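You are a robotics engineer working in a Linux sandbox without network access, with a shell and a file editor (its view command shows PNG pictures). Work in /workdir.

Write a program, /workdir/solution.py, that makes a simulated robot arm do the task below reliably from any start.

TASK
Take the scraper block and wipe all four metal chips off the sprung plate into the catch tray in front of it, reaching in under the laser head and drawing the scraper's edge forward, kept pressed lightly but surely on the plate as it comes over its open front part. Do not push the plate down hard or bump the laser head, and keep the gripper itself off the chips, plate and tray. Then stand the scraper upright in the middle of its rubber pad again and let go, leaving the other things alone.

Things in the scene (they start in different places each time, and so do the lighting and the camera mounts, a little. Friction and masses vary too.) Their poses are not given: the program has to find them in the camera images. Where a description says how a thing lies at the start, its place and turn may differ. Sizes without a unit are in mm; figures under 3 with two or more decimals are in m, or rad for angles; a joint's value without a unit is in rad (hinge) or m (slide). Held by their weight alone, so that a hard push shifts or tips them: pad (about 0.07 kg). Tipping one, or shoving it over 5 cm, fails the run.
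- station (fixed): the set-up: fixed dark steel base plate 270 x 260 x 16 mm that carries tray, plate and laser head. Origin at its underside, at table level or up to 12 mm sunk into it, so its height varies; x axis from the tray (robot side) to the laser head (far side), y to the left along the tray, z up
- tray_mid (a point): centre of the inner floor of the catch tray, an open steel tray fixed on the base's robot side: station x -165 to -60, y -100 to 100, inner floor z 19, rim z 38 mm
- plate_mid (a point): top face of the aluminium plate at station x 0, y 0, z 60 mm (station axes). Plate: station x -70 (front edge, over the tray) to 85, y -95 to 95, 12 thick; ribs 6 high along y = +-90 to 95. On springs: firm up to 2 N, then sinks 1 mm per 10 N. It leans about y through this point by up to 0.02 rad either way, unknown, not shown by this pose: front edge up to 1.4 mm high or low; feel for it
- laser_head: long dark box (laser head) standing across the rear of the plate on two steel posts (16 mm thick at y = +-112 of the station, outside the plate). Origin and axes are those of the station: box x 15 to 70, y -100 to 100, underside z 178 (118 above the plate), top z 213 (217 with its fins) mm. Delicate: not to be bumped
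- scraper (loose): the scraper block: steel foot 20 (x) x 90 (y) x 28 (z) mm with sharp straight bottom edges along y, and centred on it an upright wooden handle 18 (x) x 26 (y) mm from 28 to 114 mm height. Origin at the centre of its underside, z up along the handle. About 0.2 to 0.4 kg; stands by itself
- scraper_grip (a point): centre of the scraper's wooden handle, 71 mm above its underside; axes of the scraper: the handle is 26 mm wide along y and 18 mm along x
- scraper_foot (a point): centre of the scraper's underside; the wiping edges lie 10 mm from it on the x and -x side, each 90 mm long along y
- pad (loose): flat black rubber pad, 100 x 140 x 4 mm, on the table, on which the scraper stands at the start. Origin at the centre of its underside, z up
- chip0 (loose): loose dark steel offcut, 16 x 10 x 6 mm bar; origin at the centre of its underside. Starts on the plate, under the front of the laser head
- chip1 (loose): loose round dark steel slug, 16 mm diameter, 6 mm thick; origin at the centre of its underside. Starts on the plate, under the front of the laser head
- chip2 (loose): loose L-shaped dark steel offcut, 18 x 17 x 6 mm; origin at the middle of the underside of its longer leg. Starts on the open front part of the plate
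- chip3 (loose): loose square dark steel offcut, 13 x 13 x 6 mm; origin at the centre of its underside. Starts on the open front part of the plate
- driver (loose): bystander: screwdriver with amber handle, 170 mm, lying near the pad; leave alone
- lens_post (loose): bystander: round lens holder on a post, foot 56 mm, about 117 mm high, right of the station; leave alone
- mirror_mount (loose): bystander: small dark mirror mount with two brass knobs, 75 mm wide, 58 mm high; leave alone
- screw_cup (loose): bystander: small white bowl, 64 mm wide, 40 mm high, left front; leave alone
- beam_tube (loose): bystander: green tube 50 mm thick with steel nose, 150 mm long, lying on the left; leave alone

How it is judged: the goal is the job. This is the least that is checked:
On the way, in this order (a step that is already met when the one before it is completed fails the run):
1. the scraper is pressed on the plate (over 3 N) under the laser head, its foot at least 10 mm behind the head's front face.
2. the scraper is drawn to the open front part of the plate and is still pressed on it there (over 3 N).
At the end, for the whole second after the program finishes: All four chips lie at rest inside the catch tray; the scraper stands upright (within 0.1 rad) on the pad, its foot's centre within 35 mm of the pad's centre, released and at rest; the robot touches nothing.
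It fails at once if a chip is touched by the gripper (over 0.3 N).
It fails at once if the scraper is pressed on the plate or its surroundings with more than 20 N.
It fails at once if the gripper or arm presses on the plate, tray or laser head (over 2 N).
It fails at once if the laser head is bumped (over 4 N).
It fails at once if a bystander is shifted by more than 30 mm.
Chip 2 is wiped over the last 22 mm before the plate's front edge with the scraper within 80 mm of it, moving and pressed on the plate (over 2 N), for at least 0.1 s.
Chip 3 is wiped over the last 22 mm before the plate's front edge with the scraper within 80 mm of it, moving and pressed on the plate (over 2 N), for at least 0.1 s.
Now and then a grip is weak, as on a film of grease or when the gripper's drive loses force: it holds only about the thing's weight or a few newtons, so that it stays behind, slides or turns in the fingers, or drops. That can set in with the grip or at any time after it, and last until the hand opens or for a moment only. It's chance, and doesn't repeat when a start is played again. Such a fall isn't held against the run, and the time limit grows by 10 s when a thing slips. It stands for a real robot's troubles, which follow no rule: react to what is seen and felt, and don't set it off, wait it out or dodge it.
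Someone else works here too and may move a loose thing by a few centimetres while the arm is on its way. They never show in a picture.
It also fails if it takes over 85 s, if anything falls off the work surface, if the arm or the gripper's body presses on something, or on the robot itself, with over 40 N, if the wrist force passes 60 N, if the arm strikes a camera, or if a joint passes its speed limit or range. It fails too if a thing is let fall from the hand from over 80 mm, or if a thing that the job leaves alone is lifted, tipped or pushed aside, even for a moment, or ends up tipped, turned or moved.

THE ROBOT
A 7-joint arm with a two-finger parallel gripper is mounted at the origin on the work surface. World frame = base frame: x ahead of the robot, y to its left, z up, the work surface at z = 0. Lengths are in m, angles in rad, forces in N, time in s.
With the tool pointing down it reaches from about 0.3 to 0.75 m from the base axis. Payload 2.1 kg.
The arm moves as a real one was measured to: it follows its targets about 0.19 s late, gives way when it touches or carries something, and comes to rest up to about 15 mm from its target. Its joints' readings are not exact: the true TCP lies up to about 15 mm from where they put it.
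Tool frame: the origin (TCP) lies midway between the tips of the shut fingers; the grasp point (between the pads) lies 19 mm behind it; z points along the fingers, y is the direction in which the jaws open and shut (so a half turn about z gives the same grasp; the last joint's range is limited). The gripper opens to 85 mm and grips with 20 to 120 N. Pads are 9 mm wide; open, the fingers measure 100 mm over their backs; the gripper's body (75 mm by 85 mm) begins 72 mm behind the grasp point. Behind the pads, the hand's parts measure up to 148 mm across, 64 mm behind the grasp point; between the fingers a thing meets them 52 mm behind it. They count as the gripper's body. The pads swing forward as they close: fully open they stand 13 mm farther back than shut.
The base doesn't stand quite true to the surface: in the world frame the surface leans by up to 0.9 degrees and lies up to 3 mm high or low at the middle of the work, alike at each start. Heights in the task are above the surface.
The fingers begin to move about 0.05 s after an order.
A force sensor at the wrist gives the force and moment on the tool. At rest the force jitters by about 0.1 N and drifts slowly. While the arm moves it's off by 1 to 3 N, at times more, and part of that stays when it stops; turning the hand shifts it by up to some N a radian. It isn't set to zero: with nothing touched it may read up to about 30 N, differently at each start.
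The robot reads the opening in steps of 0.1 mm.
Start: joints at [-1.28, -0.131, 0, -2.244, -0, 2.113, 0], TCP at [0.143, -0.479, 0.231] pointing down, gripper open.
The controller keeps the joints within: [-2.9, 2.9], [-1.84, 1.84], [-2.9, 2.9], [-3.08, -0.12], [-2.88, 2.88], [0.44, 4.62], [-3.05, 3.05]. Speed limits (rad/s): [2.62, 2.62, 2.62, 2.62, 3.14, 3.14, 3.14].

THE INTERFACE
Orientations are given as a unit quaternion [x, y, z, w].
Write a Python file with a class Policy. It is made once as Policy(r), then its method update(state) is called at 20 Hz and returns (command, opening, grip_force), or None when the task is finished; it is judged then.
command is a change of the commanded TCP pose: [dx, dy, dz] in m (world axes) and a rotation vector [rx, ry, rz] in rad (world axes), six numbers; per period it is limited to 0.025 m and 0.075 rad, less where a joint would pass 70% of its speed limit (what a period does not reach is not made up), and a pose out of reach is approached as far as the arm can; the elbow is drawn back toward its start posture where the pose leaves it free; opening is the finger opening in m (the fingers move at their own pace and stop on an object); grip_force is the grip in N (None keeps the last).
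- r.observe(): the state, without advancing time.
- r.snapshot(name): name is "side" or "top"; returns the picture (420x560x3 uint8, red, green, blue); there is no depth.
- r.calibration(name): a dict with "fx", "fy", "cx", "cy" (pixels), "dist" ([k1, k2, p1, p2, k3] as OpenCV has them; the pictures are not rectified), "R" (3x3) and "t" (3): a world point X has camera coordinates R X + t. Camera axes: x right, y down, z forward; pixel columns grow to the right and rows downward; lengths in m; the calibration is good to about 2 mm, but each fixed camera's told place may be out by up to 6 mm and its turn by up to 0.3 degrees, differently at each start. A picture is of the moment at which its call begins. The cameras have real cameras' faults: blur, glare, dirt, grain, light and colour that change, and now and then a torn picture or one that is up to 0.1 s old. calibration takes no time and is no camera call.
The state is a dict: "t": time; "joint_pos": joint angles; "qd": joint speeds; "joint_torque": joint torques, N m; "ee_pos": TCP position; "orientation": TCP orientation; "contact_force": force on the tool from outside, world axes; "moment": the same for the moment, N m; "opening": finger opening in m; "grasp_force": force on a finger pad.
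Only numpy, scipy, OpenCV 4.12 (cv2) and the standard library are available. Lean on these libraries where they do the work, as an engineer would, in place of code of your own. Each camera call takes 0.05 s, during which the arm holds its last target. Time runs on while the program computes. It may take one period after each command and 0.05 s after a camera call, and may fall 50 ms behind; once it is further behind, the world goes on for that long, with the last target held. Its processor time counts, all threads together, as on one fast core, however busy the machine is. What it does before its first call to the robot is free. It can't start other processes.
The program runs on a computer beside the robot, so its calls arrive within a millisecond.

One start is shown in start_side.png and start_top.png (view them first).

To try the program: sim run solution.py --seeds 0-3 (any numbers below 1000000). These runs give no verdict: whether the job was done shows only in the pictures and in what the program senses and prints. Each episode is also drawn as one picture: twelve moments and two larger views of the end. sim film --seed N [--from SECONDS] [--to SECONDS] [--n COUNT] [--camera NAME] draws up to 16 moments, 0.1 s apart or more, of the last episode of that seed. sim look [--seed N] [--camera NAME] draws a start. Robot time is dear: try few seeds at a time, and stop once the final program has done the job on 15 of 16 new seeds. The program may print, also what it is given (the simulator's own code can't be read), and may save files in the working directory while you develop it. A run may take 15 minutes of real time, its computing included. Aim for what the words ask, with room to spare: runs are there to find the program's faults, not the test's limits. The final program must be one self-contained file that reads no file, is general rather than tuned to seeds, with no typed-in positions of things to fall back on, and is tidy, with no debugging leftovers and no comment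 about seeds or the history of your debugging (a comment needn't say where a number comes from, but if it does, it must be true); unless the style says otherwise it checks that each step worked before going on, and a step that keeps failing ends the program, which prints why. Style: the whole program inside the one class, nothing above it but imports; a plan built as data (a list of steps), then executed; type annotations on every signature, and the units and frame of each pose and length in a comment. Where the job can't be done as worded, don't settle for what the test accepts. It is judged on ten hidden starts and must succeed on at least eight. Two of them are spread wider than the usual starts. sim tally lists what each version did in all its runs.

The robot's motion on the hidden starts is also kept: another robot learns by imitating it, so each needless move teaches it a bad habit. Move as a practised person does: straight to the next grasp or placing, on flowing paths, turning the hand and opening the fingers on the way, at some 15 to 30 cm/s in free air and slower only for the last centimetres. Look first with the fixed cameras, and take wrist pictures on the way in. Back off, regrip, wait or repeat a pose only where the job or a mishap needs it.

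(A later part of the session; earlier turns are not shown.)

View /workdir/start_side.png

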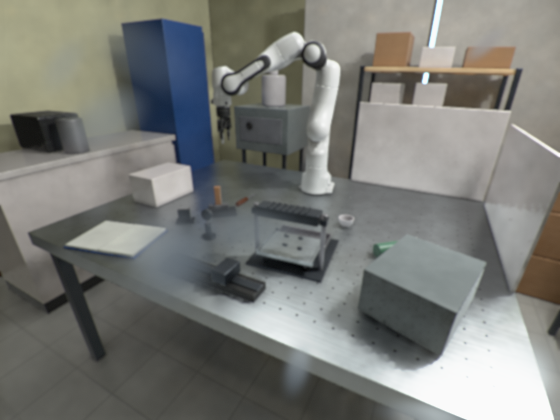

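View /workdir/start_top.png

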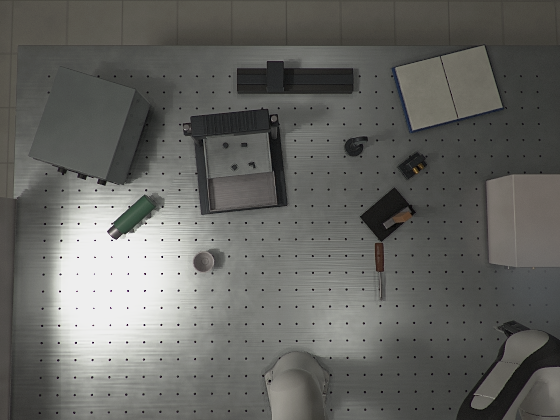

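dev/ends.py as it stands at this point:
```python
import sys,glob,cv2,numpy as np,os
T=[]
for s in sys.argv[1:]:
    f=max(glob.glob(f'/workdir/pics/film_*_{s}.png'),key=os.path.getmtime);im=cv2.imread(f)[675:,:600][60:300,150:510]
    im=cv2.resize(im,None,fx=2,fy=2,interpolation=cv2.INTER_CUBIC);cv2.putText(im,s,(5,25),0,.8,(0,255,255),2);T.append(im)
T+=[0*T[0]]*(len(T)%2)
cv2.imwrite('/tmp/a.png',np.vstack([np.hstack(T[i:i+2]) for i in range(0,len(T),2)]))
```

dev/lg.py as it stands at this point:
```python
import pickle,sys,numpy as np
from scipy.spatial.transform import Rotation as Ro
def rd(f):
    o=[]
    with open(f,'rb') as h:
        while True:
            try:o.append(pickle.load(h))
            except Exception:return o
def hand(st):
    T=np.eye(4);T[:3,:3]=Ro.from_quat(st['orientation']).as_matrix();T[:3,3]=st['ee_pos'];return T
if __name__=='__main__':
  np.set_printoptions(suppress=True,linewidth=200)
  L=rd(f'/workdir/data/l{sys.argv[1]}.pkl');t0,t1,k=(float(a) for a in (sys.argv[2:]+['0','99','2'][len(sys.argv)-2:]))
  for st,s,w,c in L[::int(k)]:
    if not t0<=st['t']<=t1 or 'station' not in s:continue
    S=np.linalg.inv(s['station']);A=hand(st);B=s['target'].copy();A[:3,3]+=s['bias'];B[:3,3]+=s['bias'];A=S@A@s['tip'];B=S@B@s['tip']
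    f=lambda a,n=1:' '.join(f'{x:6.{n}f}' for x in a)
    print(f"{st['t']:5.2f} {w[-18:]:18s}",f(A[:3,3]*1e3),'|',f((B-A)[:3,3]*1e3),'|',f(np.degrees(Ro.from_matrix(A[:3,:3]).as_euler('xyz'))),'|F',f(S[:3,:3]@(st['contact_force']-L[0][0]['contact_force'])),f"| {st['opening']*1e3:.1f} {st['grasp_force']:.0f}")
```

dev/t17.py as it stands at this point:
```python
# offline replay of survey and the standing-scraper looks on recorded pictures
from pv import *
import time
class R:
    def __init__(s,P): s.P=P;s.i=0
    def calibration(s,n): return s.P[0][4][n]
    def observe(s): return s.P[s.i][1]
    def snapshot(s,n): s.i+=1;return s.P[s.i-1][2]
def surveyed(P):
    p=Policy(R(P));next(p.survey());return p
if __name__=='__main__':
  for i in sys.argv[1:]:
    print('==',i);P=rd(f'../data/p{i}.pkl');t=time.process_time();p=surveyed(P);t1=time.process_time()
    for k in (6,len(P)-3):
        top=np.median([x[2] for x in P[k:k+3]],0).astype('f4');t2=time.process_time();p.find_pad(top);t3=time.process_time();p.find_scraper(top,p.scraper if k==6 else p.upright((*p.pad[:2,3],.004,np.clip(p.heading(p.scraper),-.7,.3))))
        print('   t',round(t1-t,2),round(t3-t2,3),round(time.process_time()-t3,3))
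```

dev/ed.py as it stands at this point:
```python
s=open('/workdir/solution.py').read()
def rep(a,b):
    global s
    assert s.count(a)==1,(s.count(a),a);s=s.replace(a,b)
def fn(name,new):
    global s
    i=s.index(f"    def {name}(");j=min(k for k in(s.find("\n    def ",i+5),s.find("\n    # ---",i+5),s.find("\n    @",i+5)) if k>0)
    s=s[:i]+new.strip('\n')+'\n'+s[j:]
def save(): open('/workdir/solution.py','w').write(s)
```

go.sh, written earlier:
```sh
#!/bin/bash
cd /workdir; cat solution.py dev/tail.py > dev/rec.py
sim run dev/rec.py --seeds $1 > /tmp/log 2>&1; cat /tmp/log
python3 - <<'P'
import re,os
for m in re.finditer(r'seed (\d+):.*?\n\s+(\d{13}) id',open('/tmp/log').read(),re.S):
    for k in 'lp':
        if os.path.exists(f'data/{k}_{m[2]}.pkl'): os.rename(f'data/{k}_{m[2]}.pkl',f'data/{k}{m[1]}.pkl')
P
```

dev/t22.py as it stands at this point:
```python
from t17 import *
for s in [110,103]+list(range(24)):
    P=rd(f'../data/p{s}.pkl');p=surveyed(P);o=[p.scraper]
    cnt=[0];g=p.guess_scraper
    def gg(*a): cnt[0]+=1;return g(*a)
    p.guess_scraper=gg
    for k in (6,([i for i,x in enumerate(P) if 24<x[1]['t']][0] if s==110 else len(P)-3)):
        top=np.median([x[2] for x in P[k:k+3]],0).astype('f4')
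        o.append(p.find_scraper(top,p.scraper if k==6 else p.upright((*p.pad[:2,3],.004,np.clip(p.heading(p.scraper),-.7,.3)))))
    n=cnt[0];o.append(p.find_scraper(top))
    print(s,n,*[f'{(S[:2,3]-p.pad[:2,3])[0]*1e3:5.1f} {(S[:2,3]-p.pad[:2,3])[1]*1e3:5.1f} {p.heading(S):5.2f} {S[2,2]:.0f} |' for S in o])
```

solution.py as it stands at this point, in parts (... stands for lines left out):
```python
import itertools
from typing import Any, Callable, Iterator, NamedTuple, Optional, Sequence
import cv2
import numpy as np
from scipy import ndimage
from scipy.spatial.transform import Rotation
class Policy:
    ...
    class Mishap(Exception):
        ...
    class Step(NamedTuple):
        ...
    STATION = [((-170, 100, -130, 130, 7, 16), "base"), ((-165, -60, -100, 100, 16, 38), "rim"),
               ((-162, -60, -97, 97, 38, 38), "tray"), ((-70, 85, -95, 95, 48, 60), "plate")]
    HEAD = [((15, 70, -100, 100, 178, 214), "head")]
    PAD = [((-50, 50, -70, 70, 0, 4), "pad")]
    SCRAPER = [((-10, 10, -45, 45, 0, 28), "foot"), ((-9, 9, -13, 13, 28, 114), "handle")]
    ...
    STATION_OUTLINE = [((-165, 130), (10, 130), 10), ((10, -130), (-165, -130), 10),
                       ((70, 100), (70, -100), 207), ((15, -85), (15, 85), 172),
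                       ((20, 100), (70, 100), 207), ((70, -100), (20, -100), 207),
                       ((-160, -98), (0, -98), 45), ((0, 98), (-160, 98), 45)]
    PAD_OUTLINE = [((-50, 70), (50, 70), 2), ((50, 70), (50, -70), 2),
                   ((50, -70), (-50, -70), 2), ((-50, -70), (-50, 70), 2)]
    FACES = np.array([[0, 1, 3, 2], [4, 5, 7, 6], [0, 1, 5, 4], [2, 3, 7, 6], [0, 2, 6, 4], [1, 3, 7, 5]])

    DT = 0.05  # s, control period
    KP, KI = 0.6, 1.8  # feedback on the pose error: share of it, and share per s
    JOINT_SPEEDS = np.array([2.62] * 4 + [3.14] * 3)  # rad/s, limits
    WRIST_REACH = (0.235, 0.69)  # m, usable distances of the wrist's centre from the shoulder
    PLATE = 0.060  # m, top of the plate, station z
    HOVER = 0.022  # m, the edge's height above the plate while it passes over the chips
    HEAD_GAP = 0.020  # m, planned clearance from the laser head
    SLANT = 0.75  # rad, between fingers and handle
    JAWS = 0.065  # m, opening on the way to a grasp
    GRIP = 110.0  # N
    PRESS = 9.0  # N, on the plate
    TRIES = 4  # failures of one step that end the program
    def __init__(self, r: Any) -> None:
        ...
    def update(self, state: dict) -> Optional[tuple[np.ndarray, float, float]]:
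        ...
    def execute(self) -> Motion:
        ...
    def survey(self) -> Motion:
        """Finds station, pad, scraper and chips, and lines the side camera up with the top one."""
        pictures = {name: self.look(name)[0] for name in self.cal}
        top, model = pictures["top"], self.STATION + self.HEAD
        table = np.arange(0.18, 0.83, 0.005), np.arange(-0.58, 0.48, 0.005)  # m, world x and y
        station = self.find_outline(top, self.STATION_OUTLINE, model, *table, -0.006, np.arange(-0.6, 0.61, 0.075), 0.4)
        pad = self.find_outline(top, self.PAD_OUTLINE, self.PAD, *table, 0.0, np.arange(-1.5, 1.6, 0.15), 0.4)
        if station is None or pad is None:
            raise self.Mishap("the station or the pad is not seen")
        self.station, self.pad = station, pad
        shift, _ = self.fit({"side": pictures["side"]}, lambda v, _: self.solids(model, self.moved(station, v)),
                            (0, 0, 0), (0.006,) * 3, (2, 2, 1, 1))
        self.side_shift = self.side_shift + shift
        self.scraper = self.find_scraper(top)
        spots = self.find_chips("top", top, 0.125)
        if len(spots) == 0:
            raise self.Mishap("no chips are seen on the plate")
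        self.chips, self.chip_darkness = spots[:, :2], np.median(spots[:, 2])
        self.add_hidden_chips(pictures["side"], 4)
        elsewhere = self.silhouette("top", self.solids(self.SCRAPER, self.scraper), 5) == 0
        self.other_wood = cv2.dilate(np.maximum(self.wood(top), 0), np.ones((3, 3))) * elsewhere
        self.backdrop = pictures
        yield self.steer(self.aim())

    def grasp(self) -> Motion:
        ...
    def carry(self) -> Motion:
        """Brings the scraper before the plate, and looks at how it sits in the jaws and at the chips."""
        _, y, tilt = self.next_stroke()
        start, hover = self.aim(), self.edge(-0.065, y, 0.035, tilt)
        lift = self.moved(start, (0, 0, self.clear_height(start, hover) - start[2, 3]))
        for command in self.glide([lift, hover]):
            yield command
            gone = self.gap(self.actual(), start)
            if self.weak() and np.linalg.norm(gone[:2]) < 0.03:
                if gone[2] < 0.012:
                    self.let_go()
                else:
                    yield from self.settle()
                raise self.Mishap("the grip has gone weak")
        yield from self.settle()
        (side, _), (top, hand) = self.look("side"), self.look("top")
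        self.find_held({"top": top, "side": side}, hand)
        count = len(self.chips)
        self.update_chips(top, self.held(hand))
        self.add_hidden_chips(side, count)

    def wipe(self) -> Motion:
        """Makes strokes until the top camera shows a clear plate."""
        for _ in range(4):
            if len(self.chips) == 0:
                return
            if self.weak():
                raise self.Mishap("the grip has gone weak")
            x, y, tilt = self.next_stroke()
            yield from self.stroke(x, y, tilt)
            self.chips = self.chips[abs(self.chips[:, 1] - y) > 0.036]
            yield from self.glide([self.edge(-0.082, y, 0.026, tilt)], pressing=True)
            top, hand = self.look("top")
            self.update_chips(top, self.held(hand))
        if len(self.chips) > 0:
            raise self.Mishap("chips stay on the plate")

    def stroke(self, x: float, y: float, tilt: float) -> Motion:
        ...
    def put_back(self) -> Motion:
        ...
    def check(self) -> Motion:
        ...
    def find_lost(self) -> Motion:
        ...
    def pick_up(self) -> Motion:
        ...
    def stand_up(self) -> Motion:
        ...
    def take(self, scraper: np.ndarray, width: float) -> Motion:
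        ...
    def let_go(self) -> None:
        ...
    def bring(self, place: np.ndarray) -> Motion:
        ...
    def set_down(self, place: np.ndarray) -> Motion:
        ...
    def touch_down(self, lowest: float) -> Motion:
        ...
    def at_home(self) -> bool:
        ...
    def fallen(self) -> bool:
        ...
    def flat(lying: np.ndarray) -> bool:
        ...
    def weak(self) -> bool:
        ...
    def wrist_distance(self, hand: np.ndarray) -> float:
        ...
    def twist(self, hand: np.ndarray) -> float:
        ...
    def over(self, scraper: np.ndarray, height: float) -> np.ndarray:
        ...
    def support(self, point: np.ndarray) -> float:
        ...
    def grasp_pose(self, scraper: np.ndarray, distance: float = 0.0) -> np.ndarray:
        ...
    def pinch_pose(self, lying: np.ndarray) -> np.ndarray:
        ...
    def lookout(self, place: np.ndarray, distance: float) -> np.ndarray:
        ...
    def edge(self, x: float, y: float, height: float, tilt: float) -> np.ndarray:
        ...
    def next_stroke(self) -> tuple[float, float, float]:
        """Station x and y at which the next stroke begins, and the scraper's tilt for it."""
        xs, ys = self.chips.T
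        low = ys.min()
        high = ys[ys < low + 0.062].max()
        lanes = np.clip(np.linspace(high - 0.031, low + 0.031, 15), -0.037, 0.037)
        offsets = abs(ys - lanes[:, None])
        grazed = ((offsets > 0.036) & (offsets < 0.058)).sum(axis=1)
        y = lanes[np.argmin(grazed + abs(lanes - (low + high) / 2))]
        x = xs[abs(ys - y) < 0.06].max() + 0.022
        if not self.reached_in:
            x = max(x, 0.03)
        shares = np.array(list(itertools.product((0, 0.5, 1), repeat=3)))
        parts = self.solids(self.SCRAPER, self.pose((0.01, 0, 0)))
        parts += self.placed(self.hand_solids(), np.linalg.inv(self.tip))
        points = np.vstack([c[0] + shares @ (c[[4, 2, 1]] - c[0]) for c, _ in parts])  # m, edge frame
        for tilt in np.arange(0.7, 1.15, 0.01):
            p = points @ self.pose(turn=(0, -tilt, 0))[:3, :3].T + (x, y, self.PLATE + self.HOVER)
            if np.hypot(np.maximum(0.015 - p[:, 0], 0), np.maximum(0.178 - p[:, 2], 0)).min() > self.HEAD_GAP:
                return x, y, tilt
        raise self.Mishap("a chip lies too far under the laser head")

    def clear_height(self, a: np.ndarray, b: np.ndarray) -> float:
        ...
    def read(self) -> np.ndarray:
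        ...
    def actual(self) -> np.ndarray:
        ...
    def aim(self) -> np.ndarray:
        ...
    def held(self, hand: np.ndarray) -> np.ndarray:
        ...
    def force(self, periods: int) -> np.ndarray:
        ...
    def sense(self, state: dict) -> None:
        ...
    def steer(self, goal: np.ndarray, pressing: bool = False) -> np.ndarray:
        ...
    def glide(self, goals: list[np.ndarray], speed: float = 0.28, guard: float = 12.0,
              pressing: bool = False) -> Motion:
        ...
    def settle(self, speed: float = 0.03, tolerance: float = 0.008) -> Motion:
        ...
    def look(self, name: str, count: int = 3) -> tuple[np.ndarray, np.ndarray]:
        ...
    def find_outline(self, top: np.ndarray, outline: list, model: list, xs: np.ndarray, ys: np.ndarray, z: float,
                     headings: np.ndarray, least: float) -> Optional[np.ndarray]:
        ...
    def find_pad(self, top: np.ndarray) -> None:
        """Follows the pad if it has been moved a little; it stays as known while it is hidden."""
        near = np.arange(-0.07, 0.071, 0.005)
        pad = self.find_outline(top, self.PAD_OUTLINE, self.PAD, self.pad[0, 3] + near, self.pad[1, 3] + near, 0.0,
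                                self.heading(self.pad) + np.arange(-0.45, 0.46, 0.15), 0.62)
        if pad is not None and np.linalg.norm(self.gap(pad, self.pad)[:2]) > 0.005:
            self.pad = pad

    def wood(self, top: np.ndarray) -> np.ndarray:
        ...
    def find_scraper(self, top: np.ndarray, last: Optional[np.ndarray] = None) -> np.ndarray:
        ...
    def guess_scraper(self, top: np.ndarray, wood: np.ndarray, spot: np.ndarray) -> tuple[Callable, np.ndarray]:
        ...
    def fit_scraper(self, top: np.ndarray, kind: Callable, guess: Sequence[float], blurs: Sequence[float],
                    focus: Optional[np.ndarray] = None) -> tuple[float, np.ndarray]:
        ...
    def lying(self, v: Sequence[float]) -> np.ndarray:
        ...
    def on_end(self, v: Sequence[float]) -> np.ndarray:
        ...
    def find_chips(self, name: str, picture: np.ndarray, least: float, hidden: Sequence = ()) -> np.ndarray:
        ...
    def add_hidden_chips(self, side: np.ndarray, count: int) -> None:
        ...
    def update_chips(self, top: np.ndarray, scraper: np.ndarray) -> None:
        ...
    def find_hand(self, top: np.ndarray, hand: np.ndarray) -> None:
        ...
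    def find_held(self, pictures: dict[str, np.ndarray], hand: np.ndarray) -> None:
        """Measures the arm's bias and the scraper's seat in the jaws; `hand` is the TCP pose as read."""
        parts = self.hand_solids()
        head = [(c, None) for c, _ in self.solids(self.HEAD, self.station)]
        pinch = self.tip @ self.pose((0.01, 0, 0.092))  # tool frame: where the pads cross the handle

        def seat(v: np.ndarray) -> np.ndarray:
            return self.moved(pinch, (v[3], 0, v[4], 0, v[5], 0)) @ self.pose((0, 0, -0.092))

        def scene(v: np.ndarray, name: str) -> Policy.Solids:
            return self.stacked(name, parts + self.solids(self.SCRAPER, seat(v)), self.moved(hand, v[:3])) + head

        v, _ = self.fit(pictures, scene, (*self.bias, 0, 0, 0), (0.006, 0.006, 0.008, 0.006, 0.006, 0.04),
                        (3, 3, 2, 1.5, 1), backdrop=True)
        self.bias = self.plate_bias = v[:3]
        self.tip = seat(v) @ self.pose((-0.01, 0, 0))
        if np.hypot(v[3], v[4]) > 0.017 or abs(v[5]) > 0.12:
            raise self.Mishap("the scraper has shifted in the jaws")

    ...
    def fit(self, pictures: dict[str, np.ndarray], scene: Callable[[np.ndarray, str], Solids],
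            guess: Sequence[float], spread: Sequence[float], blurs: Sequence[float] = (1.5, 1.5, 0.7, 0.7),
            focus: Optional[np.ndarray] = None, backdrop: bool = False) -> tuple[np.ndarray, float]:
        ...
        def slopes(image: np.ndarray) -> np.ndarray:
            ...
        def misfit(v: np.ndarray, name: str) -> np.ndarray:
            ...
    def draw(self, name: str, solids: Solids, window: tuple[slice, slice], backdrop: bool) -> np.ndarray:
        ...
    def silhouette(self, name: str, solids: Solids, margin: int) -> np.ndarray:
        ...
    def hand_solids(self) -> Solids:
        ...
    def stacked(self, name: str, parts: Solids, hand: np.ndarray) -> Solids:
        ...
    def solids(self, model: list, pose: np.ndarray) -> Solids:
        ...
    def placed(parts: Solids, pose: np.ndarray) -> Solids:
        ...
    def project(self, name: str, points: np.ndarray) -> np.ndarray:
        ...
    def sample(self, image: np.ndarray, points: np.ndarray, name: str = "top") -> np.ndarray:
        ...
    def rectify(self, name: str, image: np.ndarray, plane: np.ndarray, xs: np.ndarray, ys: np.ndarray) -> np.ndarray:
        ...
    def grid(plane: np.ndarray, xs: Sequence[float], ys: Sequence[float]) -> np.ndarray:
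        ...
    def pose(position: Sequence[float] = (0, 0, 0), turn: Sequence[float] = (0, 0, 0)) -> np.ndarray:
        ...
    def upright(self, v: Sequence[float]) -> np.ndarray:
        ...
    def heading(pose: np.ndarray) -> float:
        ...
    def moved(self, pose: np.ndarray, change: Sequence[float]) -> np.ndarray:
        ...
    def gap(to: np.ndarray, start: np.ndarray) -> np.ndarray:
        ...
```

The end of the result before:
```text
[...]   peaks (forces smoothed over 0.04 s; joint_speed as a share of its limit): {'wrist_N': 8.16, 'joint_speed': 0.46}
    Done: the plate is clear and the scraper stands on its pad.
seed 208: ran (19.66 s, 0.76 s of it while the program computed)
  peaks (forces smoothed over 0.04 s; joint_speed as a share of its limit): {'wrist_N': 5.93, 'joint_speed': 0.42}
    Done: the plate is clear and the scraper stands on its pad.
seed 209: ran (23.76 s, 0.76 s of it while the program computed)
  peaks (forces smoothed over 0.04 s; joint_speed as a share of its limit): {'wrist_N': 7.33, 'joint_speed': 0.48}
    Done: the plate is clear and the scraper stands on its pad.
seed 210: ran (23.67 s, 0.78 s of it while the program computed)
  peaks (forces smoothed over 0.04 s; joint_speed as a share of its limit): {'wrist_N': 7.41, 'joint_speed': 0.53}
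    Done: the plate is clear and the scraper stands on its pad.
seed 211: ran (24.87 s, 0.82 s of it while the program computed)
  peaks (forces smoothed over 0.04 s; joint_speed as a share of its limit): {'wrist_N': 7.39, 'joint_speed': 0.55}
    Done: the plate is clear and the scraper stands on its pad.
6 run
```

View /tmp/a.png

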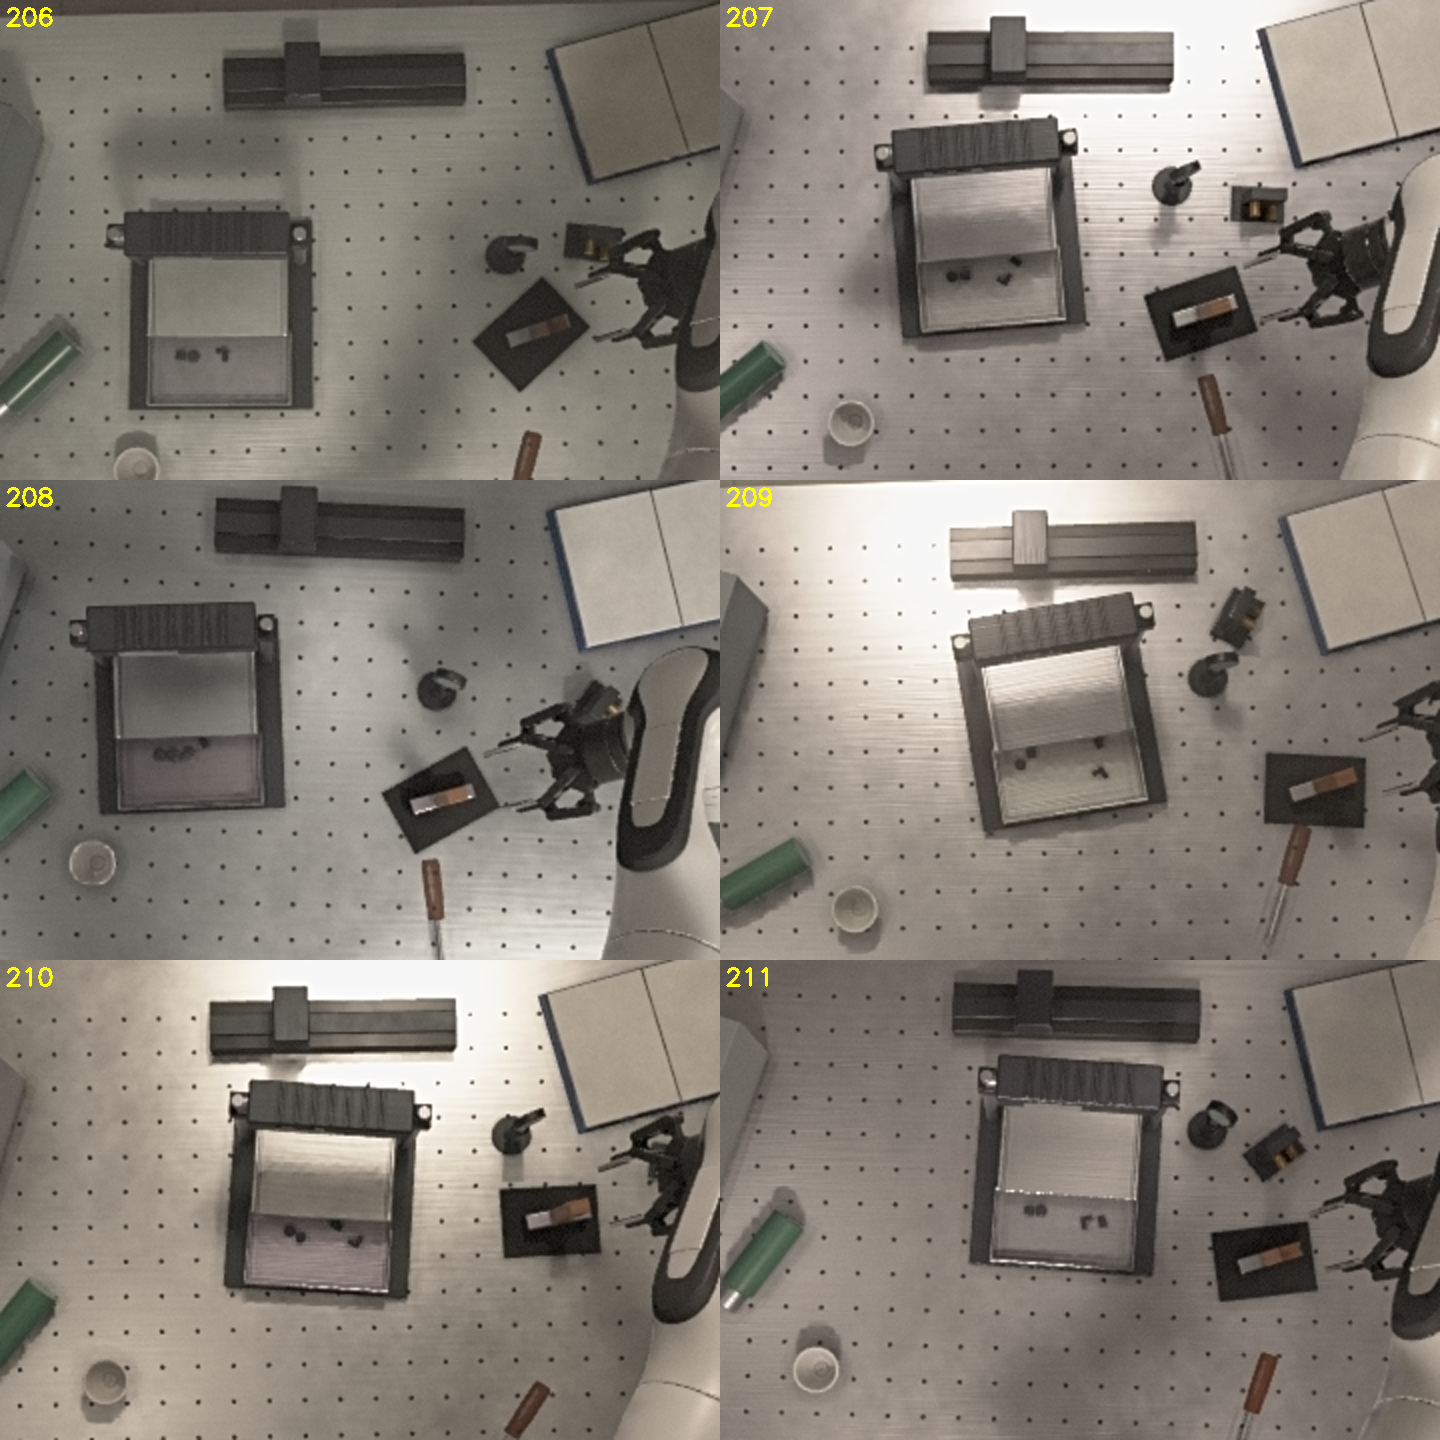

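```bash
cd /workdir; for t in 1 26; do sim film --seed 206 --from $t --to $t --n 1 --camera top >/dev/null; done; python3 - <<'E'
import cv2,glob,os,numpy as np
F=sorted(glob.glob('/workdir/pics/part_*_206.png'),key=os.path.getmtime)[-2:];T=[]
for f in F: T.append(cv2.convertScaleAbs(cv2.resize(cv2.imread(f)[185:270,217:302],(500,500),interpolation=cv2.INTER_CUBIC),alpha=2.8,beta=-110))
im=cv2.imread(max(glob.glob('/workdir/pics/film_*_206.png'),key=os.path.getmtime))[675:]
T.append(cv2.convertScaleAbs(cv2.resize(im[170:295,850:975],(500,500),interpolation=cv2.INTER_CUBIC),alpha=1.5))
cv2.imwrite('/tmp/b.png',np.hstack(T))
E
sim run solution.py --seeds 212-215 | grep -v -e drawn -e printed; python3 dev/ends.py 212 213 214 215; sim tally | tail -2
```

View /tmp/b.png

View /tmp/a.png

```text
seed 212: ran (25.55 s, 0.75 s of it while the program computed)
  peaks (forces smoothed over 0.04 s; joint_speed as a share of its limit): {'wrist_N': 7.25, 'joint_speed': 0.42}
    Done: the plate is clear and the scraper stands on its pad.
seed 213: ran (25.31 s, 0.71 s of it while the program computed)
  peaks (forces smoothed over 0.04 s; joint_speed as a share of its limit): {'wrist_N': 7.85, 'joint_speed': 0.34}
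    Done: the plate is clear and the scraper stands on its pad.
seed 214: ran (24.89 s, 0.74 s of it while the program computed)
  peaks (forces smoothed over 0.04 s; joint_speed as a share of its limit): {'wrist_N': 7.82, 'joint_speed': 0.34}
    Done: the plate is clear and the scraper stands on its pad.
seed 215: ran (26.31 s, 0.71 s of it while the program computed)
  peaks (forces smoothed over 0.04 s; joint_speed as a share of its limit): {'wrist_N': 7.36, 'joint_speed': 0.4}
    Done: the plate is clear and the scraper stands on its pad.
4 run
version 26, dev/rec.py: 1 runs, on seeds 10; peak wrist force 12 N, highest fall 55 mm, largest shift of a thing to be left alone 0 mm
version 27, solution.py as it stands: 16 runs, on seeds 200-215; peak wrist force 8 N, highest fall 26 mm, largest shift of a thing to be left alone 0 mm
```

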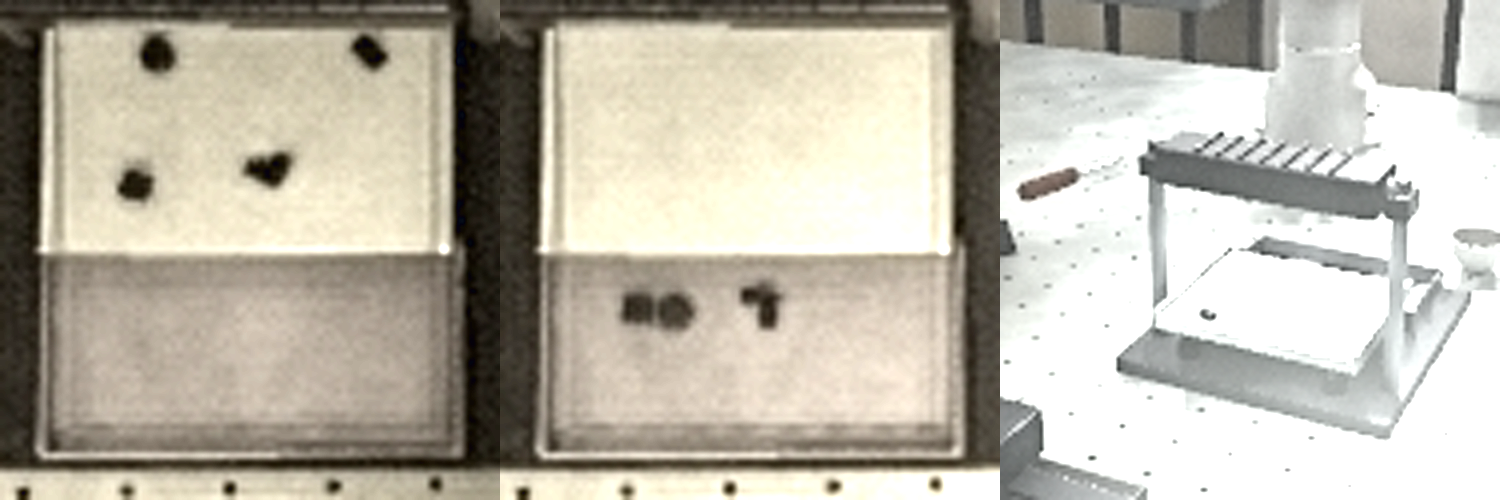

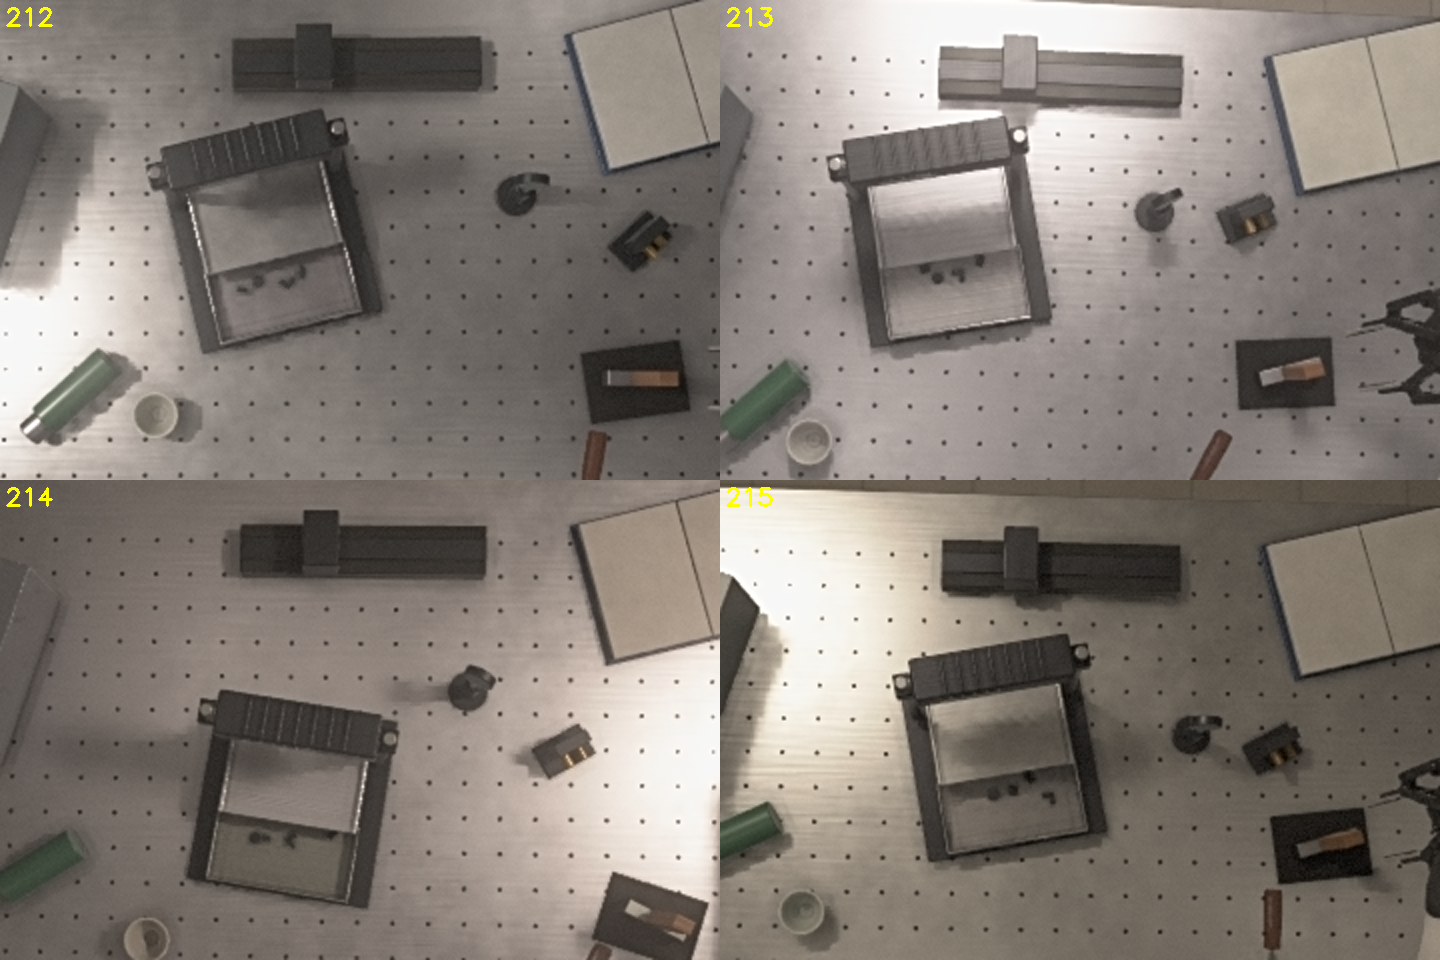

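```bash
cd /workdir; bash dev/go.sh 206 | grep -v " id"; cd dev; python3 lg.py 206 7.3 13 2; OMP_NUM_THREADS=1 python3 - <<'E'
from lg import *
L=rd('../data/l206.pkl');last=None
for st,s,w,c in L:
    k=(s['chips'].round(3).tolist(),s['bias'].round(4).tolist(),s['tip'][:3,3].round(4).tolist())
    if k!=last:print(round(st['t'],1),w,k);last=k
print(s['station'],s['side_shift'])
E
cd ..; sim film --seed 206 --from 8 --to 11.5 --n 12 --camera side
```

```text
seed 206: ran (26.87 s, 0.78 s of it while the program computed)
  peaks (forces smoothed over 0.04 s; joint_speed as a share of its limit): {'wrist_N': 7.05, 'joint_speed': 0.49}
  printed:
    Done: the plate is clear and the scraper stands on its pad.
seed 206 drawn, picture: /workdir/pics/film_115_206.png
1 run
 7.31 carry               -90.6 -462.2   19.7 |   -1.3    3.9   46.9 |   -0.5    0.1   54.3 |F    0.9    0.3   -5.1 | 15.7 107
 7.41 carry               -90.2 -462.3   36.4 |   -1.3   10.4   44.0 |   -0.5    0.1   54.3 |F    0.8   -0.0   -4.3 | 15.7 107
 7.51 carry               -89.5 -460.9   58.4 |   -1.3   19.5   32.2 |   -0.6   -0.1   54.1 |F    1.3   -0.5   -2.1 | 15.7 107
 7.61 carry               -85.9 -456.8   78.7 |   -4.0   29.6   16.7 |   -1.1   -0.9   53.8 |F   -0.7   -0.4   -1.6 | 15.7 107
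 7.71 carry               -81.5 -448.4   93.0 |   -7.3   38.6    2.6 |   -1.8   -2.2   53.0 |F    0.5   -0.2   -1.9 | 15.7 107
 7.81 carry               -82.5 -433.3   99.4 |   -5.0   43.6   -3.9 |   -1.5   -3.4   51.6 |F    1.0   -1.0   -1.6 | 15.7 107
 7.91 carry               -82.1 -415.8   96.7 |   -4.0   48.7   -1.2 |   -1.8   -5.0   49.6 |F    1.3   -1.1   -1.5 | 15.7 107
 8.01 carry               -80.5 -396.2   90.3 |   -4.1   53.6    5.2 |   -2.3   -6.8   47.2 |F   -1.8   -1.0   -4.5 | 15.7 107
 8.11 carry               -79.4 -373.4   86.8 |   -3.4   56.5    8.6 |   -2.8   -9.0   44.5 |F   -0.0   -0.2   -4.1 | 15.6 107
 8.21 carry               -78.4 -347.7   88.9 |   -2.8   56.6    6.5 |   -3.3  -11.4   41.6 |F    0.9   -1.6   -5.6 | 15.6 107
 8.31 carry               -77.0 -320.9   94.3 |   -2.7   55.2    1.1 |   -3.9  -14.0   38.7 |F   -0.5   -0.9   -3.6 | 15.6 107
 8.41 carry               -75.9 -294.1   98.9 |   -2.2   53.1   -3.6 |   -4.6  -16.7   35.6 |F   -0.4   -1.3   -2.9 | 15.6 107
 8.51 carry               -76.6 -267.5   99.9 |    0.1   51.9   -4.6 |   -5.0  -19.0   32.3 |F    2.1   -1.0   -3.5 | 15.6 107
 8.61 carry               -78.4 -241.2   97.3 |    3.7   52.4   -2.0 |   -5.0  -21.1   28.7 |F    0.3   -1.5   -4.2 | 15.6 107
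 8.71 carry               -79.0 -214.6   93.7 |    5.9   52.3    1.5 |   -4.7  -23.5   25.3 |F    1.9   -0.3   -3.8 | 15.6 107
 8.81 carry               -77.4 -188.1   91.5 |    5.8   50.1    3.6 |   -4.4  -26.3   22.0 |F    0.1    0.6   -2.3 | 15.6 107
 8.91 carry               -75.0 -162.0   91.1 |    4.7   44.6    4.0 |   -4.1  -29.1   18.7 |F   -1.2   -0.6   -4.1 | 15.6 107
 9.01 carry               -74.1 -137.4   91.9 |    5.0   38.8    3.2 |   -4.0  -31.6   15.6 |F   -0.5    0.1   -1.9 | 15.6 107
 9.11 carry               -75.2 -115.7   92.9 |    7.2   34.8    2.2 |   -3.8  -33.7   12.9 |F    0.4    1.0   -2.4 | 15.6 107
 9.21 carry               -76.1  -97.7   94.2 |    9.1   31.6    0.9 |   -3.4  -35.7   10.2 |F    0.3    2.1   -2.8 | 15.6 107
 9.31 carry               -75.7  -82.5   95.2 |    9.5   28.5   -0.1 |   -2.7  -37.6    7.5 |F   -0.2    0.2   -3.5 | 15.6 107
 9.41 carry               -74.9  -69.2   95.1 |    9.3   25.4   -0.1 |   -2.0  -39.3    5.1 |F    0.6    0.3   -3.5 | 15.6 107
 9.51 carry               -73.7  -57.4   95.1 |    8.6   20.2   -0.1 |   -1.3  -40.6    3.1 |F   -0.3    1.5   -3.7 | 15.6 107
 9.61 carry               -72.4  -47.1   96.2 |    7.4   12.1   -1.2 |   -0.7  -41.7    1.5 |F    0.7    1.2   -3.0 | 15.6 107
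 9.71 carry/settle        -71.4  -39.2   97.6 |    6.4    4.2   -2.6 |   -0.3  -42.5    0.5 |F    1.0    1.0   -4.0 | 15.6 107
 9.81 wipe/stroke/glide   -68.9  -41.9  105.9 |    7.0    0.4   -3.0 |   -1.4  -42.8    0.1 |F    0.5    1.4   -3.5 | 15.6 107
10.43 wipe/stroke/glide   -69.3  -44.4  102.7 |   12.2    3.1   -0.7 |   -1.5  -42.7   -0.1 |F    0.3    0.4   -3.4 | 15.6 107
10.53 wipe/stroke/glide   -68.4  -43.7  103.3 |   20.2    2.9   -3.1 |   -1.4  -43.0   -0.3 |F   -0.1    0.1   -3.8 | 15.6 107
10.62 wipe/stroke/glide   -65.4  -42.0  104.5 |   28.9    1.8   -6.6 |   -1.3  -43.4   -0.3 |F   -0.4    0.4   -3.4 | 15.6 107
10.72 wipe/stroke/glide   -58.4  -40.7  105.7 |   35.5    1.2  -10.5 |   -1.3  -43.9   -0.1 |F   -0.5    0.1   -2.8 | 15.6 107
10.82 wipe/stroke/glide   -46.8  -40.2  106.1 |   38.5    1.5  -13.7 |   -1.2  -44.5   -0.1 |F   -0.5    0.1   -3.0 | 15.6 108
10.93 wipe/stroke/glide   -32.2  -40.4  104.4 |   38.4    2.4  -14.9 |   -1.1  -45.0   -0.1 |F    1.1   -0.5   -2.0 | 15.6 108
11.03 wipe/stroke/glide   -16.4  -41.0  100.0 |   36.0    3.7  -13.2 |   -1.0  -45.5   -0.1 |F   -0.3    0.9   -2.9 | 15.6 108
11.12 wipe/stroke/glide    -1.0  -41.5   93.6 |   32.0    4.9   -9.0 |   -1.0  -45.8   -0.1 |F   -0.7    0.1   -1.2 | 15.6 108
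11.22 wipe/stroke/glide    13.1  -41.7   86.8 |   26.2    5.4   -3.9 |   -1.1  -46.1    0.1 |F    0.6    0.7   -3.5 | 15.6 108
11.32 wipe/stroke/glide    25.4  -40.9   81.1 |   18.2    4.8    1.0 |   -1.0  -46.3    0.2 |F    1.3   -0.6   -4.6 | 15.6 108
11.43 wipe/stroke/settle   36.7  -38.4   80.0 |    7.3    2.4    2.0 |   -0.6  -47.0    0.2 |F    1.8    1.0   -2.3 | 15.6 108
11.53 wipe/stroke          43.6  -37.7   79.5 |    0.4    1.7    0.3 |   -0.5  -47.2    0.1 |F    0.8    0.3   -3.5 | 15.6 107
11.62 wipe/stroke          44.8  -37.6   77.9 |   -0.8    1.6   -2.3 |   -0.5  -47.2    0.1 |F    0.6    0.5   -3.4 | 15.6 107
11.72 wipe/stroke          44.4  -37.7   76.2 |   -0.4    1.7   -4.9 |   -0.7  -47.1    0.2 |F    0.3    0.3   -2.8 | 15.6 107
11.82 wipe/stroke          44.4  -37.1   74.4 |   -0.4    1.1   -6.9 |   -0.6  -47.3    0.2 |F   -0.0   -0.1   -1.0 | 15.6 108
11.93 wipe/stroke          45.6  -35.8   74.0 |   -1.6   -0.2   -9.6 |   -0.2  -47.7    0.0 |F   -0.3    0.2    0.2 | 15.6 108
12.03 wipe/stroke          46.7  -35.5   73.7 |   -2.7   -0.5  -11.6 |    0.0  -48.1   -0.0 |F   -0.1    0.6    1.5 | 15.6 108
12.12 wipe/stroke          47.2  -35.6   73.5 |   -3.2   -0.4  -13.4 |    0.1  -48.3   -0.0 |F   -0.1    0.4    2.4 | 15.6 108
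12.22 wipe/stroke          47.3  -35.6   73.4 |   -3.3   -0.4  -14.9 |    0.1  -48.3   -0.0 |F   -0.4    0.4    2.6 | 15.6 108
12.32 wipe/stroke          47.3  -35.6   73.3 |   -5.1   -0.4  -16.2 |    0.0  -48.3    0.0 |F   -0.7    0.2    3.3 | 15.6 108
12.43 wipe/stroke          47.3  -35.6   73.2 |   -9.3   -0.4  -17.3 |   -0.0  -48.3    0.0 |F   -0.7    0.5    3.7 | 15.6 108
12.53 wipe/stroke          47.4  -35.6   73.1 |  -15.4   -0.4  -18.3 |    0.0  -48.3   -0.1 |F   -0.6   -0.0    4.0 | 15.6 108
12.62 wipe/stroke          47.1  -35.6   72.8 |  -21.1   -0.4  -18.9 |    0.1  -48.3   -0.2 |F    1.2    0.0    4.2 | 15.6 109
12.72 wipe/stroke          46.2  -35.2   72.3 |  -26.2   -0.8  -18.8 |    0.2  -48.5   -0.3 |F    2.1   -0.1    6.7 | 15.6 109
12.82 wipe/stroke          43.1  -34.6   72.0 |  -29.1   -1.4  -18.0 |    0.5  -48.8   -0.4 |F    1.9    0.5    7.2 | 15.6 109
12.93 wipe/stroke          36.6  -34.3   71.8 |  -28.6   -1.7  -17.5 |    0.5  -48.8   -0.3 |F    1.9    1.2    6.9 | 15.6 109
0.0 survey ([[0.022, 0.042], [-0.034, -0.012], [-0.04, 0.052], [0.022, -0.058]], [0.0, 0.0, 0.0], [0.0, 0.0, 0.0])
3.2 grasp/glide ([[0.022, 0.042], [-0.034, -0.012], [-0.04, 0.052], [0.022, -0.058]], [0.0023, 0.0087, -0.001], [0.0, 0.0, 0.0])
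6.9 carry ([[0.022, 0.042], [-0.034, -0.012], [-0.04, 0.052], [0.022, -0.058]], [0.0023, 0.0087, -0.001], [0.0519, 0.01, 0.0539])
9.8 wipe/stroke/glide ([[-0.032, -0.014], [0.022, -0.058], [0.022, 0.042], [-0.04, 0.052]], [0.0044, 0.0074, 0.0074], [0.0566, 0.01, 0.0513])
14.4 wipe/glide ([[0.022, 0.042], [-0.04, 0.052]], [0.0044, 0.0074, -0.0059], [0.0566, 0.01, 0.0513])
19.8 wipe/glide ([], [0.0044, 0.0074, -0.0061], [0.0566, 0.01, 0.0513])
20.4 put_back/bring/glide ([], [0.0023, 0.0087, -0.001], [0.0566, 0.01, 0.0513])
24.3 put_back/set_down ([], [0.0023, 0.0087, -0.001], [0.0, 0.0, 0.0])
[[ 0.99995132  0.00986711  0.          0.57988579]
 [-0.00986711  0.99995132  0.          0.18537585]
 [ 0.          0.          1.         -0.00559507]
 [ 0.          0.          0.          1.        ]] [-0.00060862 -0.001241    0.00940884]
picture: /workdir/pics/part_21_206.png
```

```bash
cd /workdir/dev; OMP_NUM_THREADS=1 python3 - <<'E'
from t17 import *
R=[]
for s in list(range(24))+[103,109,110,111,206]:
    L=rd(f'../data/l{s}.pkl')
    try:
        i=next(i for i,l in enumerate(L) if 'stroke' in l[2]);j=next(j for j in range(i,len(L)) if L[j][1]['bias'][2]!=L[i][1]['bias'][2])
    except StopIteration: continue
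    if 'wipe' not in L[j][2]: continue
    a,b,c=L[i-1][1],L[i][1],L[j][1];k=next(k for k in range(i,j) if L[k][2]=='wipe/stroke');H=hand(L[k][0])
    z=lambda s:(H@s['tip'])[2,3]+s['bias'][2]
    low=min((hand(l[0])@c['tip'])[2,3]+c['bias'][2]-b['station'][2,3]-.06 for l in L[i:k+1])
    R.append((s,(z(b)-z(c))*1e3,(z(a)-z(c))*1e3,b['side_shift'][2]*1e3,(b['bias']-a['bias'])[2]*1e3,a['bias'][2]*1e3,low*1e3,b['station'][0,3]*1e3))
R=np.array(R);np.set_printoptions(suppress=True,precision=1,linewidth=200);print('seed floor floor_novision side_z dbias bias0 lowest sx');print(R);print(R.mean(0),R.std(0))
for cols in([1,2],[1,2,3],[1,2,3,5]):
    X=np.c_[np.ones(len(R)),R[:,1]-R[:,2],R[:,cols[2:]]];w=np.linalg.lstsq(X,R[:,1],rcond=None)[0];r=R[:,1]-X@w;print(w.round(2).tolist(),r.std().round(2),r.min().round(1),r.max().round(1))
E
```

```text
seed floor floor_novision side_z dbias bias0 lowest sx
[[  0.    2.2  -4.4  -0.6   6.4  -1.7  16.7 594.5]
 [  1.    1.5   4.9   8.6  -1.5  -3.9  18.4 654.8]
 [  2.   -1.4   5.2  -0.7  -5.5  -0.2  20.5 583.5]
 [  3.    2.6   0.7  -1.7   1.5   0.9  15.6 659.5]
 [  4.    4.3   6.1  10.8  -3.4  -1.2  14.  623.9]
 [  5.    2.   10.7  10.5  -3.8  -3.   16.7 614.8]
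 [  6.    4.7   1.8   0.2   7.2  -2.2  14.  587.3]
 [  7.    8.3   7.6   6.7   2.   -3.4   8.8 583.5]
 [  8.    2.8   0.3   7.4   3.9   0.   17.  625.3]
 [  9.    2.1   1.2   1.1   2.6  -2.4  18.8 643. ]
 [ 10.    4.2   4.9   7.8   4.8  -5.8  15.1 648.9]
 [ 11.   -1.3  -1.9   1.4   5.   -0.8  20.3 524.9]
 [ 12.   -3.4  -3.1   1.6   2.   -2.1  21.4 595.2]
 [ 13.    4.4   3.5   9.2   3.   -1.   14.5 668.3]
 [ 14.    4.3   5.6   5.    0.4  -4.   17.  664.5]
 [ 15.   -5.4  -3.7   3.6   3.2  -4.7  24.4 643.9]
 [ 16.   -2.3  -0.1  -2.3   0.9  -0.1  20.4 649.4]
 [ 17.   -3.4   2.3   5.   -3.4  -0.8  23.9 674.8]
 [ 18.    4.5  -0.3   2.1   9.5  -3.1  15.6 621.2]
 [ 19.   -1.6  -6.7  -4.2   6.5  -1.9  21.7 666.6]
 [ 21.    0.    2.3   4.1  -1.4  -1.6  20.1 659.7]
 [ 22.    1.8   0.1   1.9   3.1  -2.   18.4 670.2]
 [ 23.    6.    4.4   2.6   3.   -1.5  12.6 685.4]
 [103.    1.5   1.1   8.6   3.6  -2.9  17.9 650.5]
 [109.    6.7   5.1   4.7   2.5  -0.8  12.6 597.8]
 [110.    7.    8.5   8.2   2.5  -1.4  13.  574. ]
 [111.   -1.2   6.   -0.1  -2.4  -0.5  21.5 659. ]
 [206.   13.4   5.3   9.4   8.4  -1.    6.2 579.9]]
[ 32.    2.3   2.4   4.    2.2  -1.9  17.  628.7] [48.1  4.   4.   4.2  3.7  1.5  4.2 38.8]
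[2.35, 0.49] 3.52 -6.9 7.1
[0.2, 0.59, 0.55] 2.71 -6.6 4.0
[0.73, 0.59, 0.59, 0.37] 2.66 -5.5 4.5
```

```bash
cd /workdir/dev; cat > t25.py <<'E'
from t17 import *
from multiprocessing import Pool
def job(s):
    L=rd(f'../data/l{s}.pkl');P=rd(f'../data/p{s}.pkl')
    try:
        i=next(i for i,l in enumerate(L) if 'stroke' in l[2]);j=next(j for j in range(i,len(L)) if L[j][1]['bias'][2]!=L[i][1]['bias'][2])
    except StopIteration: return
    if 'wipe' not in L[j][2]: return
    a,c=L[i-1][1],L[j][1];k=next(k for k in range(i,j) if L[k][2]=='wipe/stroke');H=hand(L[k][0]);truth=(H@c['tip'])[2,3]+c['bias'][2]-c['station'][2,3]
    m=next(m for m in range(6,len(P)) if P[m][0]=='side' and P[m][1]['t']>L[i-1][0]['t']-.01);pics={n:np.median([x[2] for x in P[m+o:m+o+3]],0).astype('f4') for n,o in(('top',3),('side',0))}
    out=[]
    for share in(0,.5,.7):
      for sp in(.008,.003,.002,.0012):
        p=surveyed(P);dz=share*p.side_shift[2];p.station[2,3]+=dz;p.side_shift[2]-=dz;p.state=P[m+4][1];p.bias,p.tip=a['bias'].copy(),a['tip'].copy();f=p.fit
        p.fit=lambda pi,sc,g,spread,*r,**kw:f(pi,sc,g,(.006,.006,sp,.006,.006,.04),*r,**kw)
        p.find_held(pics,p.read());out.append(((H@p.tip)[2,3]+p.bias[2]-p.station[2,3]-truth)*1e3)
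    return out
with Pool(4) as Q: R=np.array([r for r in Q.map(job,list(range(24))+[103,109,110,111,206]) if r])
np.set_printoptions(suppress=True,precision=1,linewidth=200);print(R.mean(0),R.std(0),R.min(0),R.max(0),R[-1],sep='\n')
E
OMP_NUM_THREADS=1 python3 t25.py
```

```text
[ 2.3  2.2  1.8  1.2  2.2  1.1  0.6 -0.2  2.   0.8  0.1 -0.6]
[4.2 4.1 4.  4.3 3.8 3.4 3.5 3.5 3.7 3.4 3.4 3.5]
[-5.4 -5.3 -5.9 -6.9 -4.5 -4.9 -6.  -7.3 -4.5 -5.1 -6.7 -8.1]
[13.4 12.7 10.2  9.5 11.5  9.5  9.8  8.2 10.5  9.8  9.7  9.4]
[13.4 12.7 10.2  9.5 11.5  8.2  5.4  3.1 10.5  5.2  2.1  0.4]
```

```bash
cd /workdir/dev; OMP_NUM_THREADS=1 python3 - <<'E'
from ed import *
rep('''        self.side_shift = self.side_shift + shift
''','''        # The station's height is about as uncertain as the side camera's, so they share the misfit.
        raised = np.array([0, 0, 0.6 * shift[2]])  # m, world
        self.station, self.side_shift = self.moved(station, raised), self.side_shift + shift - raised
''')
rep("        self.station, self.pad = station, pad\n","        self.pad = pad\n")
rep("(0.006, 0.006, 0.008, 0.006, 0.006, 0.04)","(0.006, 0.006, 0.003, 0.006, 0.006, 0.04)")
rep("HOVER = 0.022","HOVER = 0.026")
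rep("np.arange(0.7, 1.15, 0.01)","np.arange(0.7, 1.21, 0.01)")
rep('''            self.update_chips(top, self.held(hand))
        if len''','''            self.update_chips(top, self.held(hand))
            if len(self.chips) == 0:
                self.add_hidden_chips(self.look("side")[0], 4)
        if len''')
rep('"""Makes strokes until the top camera shows a clear plate."""','"""Makes strokes until both cameras show a clear plate."""')
save()
E
OMP_NUM_THREADS=1 python3 - <<'E'
from t17 import *
for s in list(range(24))+[103,109,110,111,206]:
    P=rd(f'../data/p{s}.pkl');p=surveyed(P);o=[]
    for m in [m for m in range(len(P)-2) if P[m][0]==P[m+2][0]=='side'][:2]:
        sp=p.find_chips('side',np.median([x[2] for x in P[m:m+3]],0).astype('f4'),.09)
        o.append([(round(x*1e3),round(y*1e3),round(float(d),2),'ok' if np.linalg.norm(p.chips-(x,y),axis=1).min()<.016 else 'FALSE') for x,y,d in sp])
    print(s,o)
E
```

```text
0 [[(26, 46, 0.36, 'ok'), (26, -52, 0.28, 'ok')], [(26, 46, 0.36, 'ok'), (26, -54, 0.28, 'ok')]]
1 [[], []]
2 [[], []]
3 [[], []]
4 [[], []]
5 [[], []]
6 [[], []]
7 [[], []]
8 [[], []]
9 [[], [(68, -14, 0.09, 'FALSE')]]
10 [[], []]
11 [[(28, 62, 0.16, 'ok')], [(30, 62, 0.19, 'ok')]]
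12 [[], []]
13 [[], []]
14 [[], []]
15 [[], []]
16 [[], []]
17 [[], []]
18 [[(30, -18, 0.21, 'ok')], [(30, -18, 0.18, 'ok')]]
19 [[], []]
20 [[(32, 26, 0.32, 'ok'), (22, -52, 0.29, 'ok')], [(30, 26, 0.34, 'ok'), (22, -52, 0.23, 'ok')]]
21 [[], []]
22 [[], []]
23 [[], []]
103 [[], []]
109 [[(28, 28, 0.29, 'ok')], [(28, 28, 0.28, 'ok')]]
110 [[], []]
111 [[], []]
206 [[], []]
```

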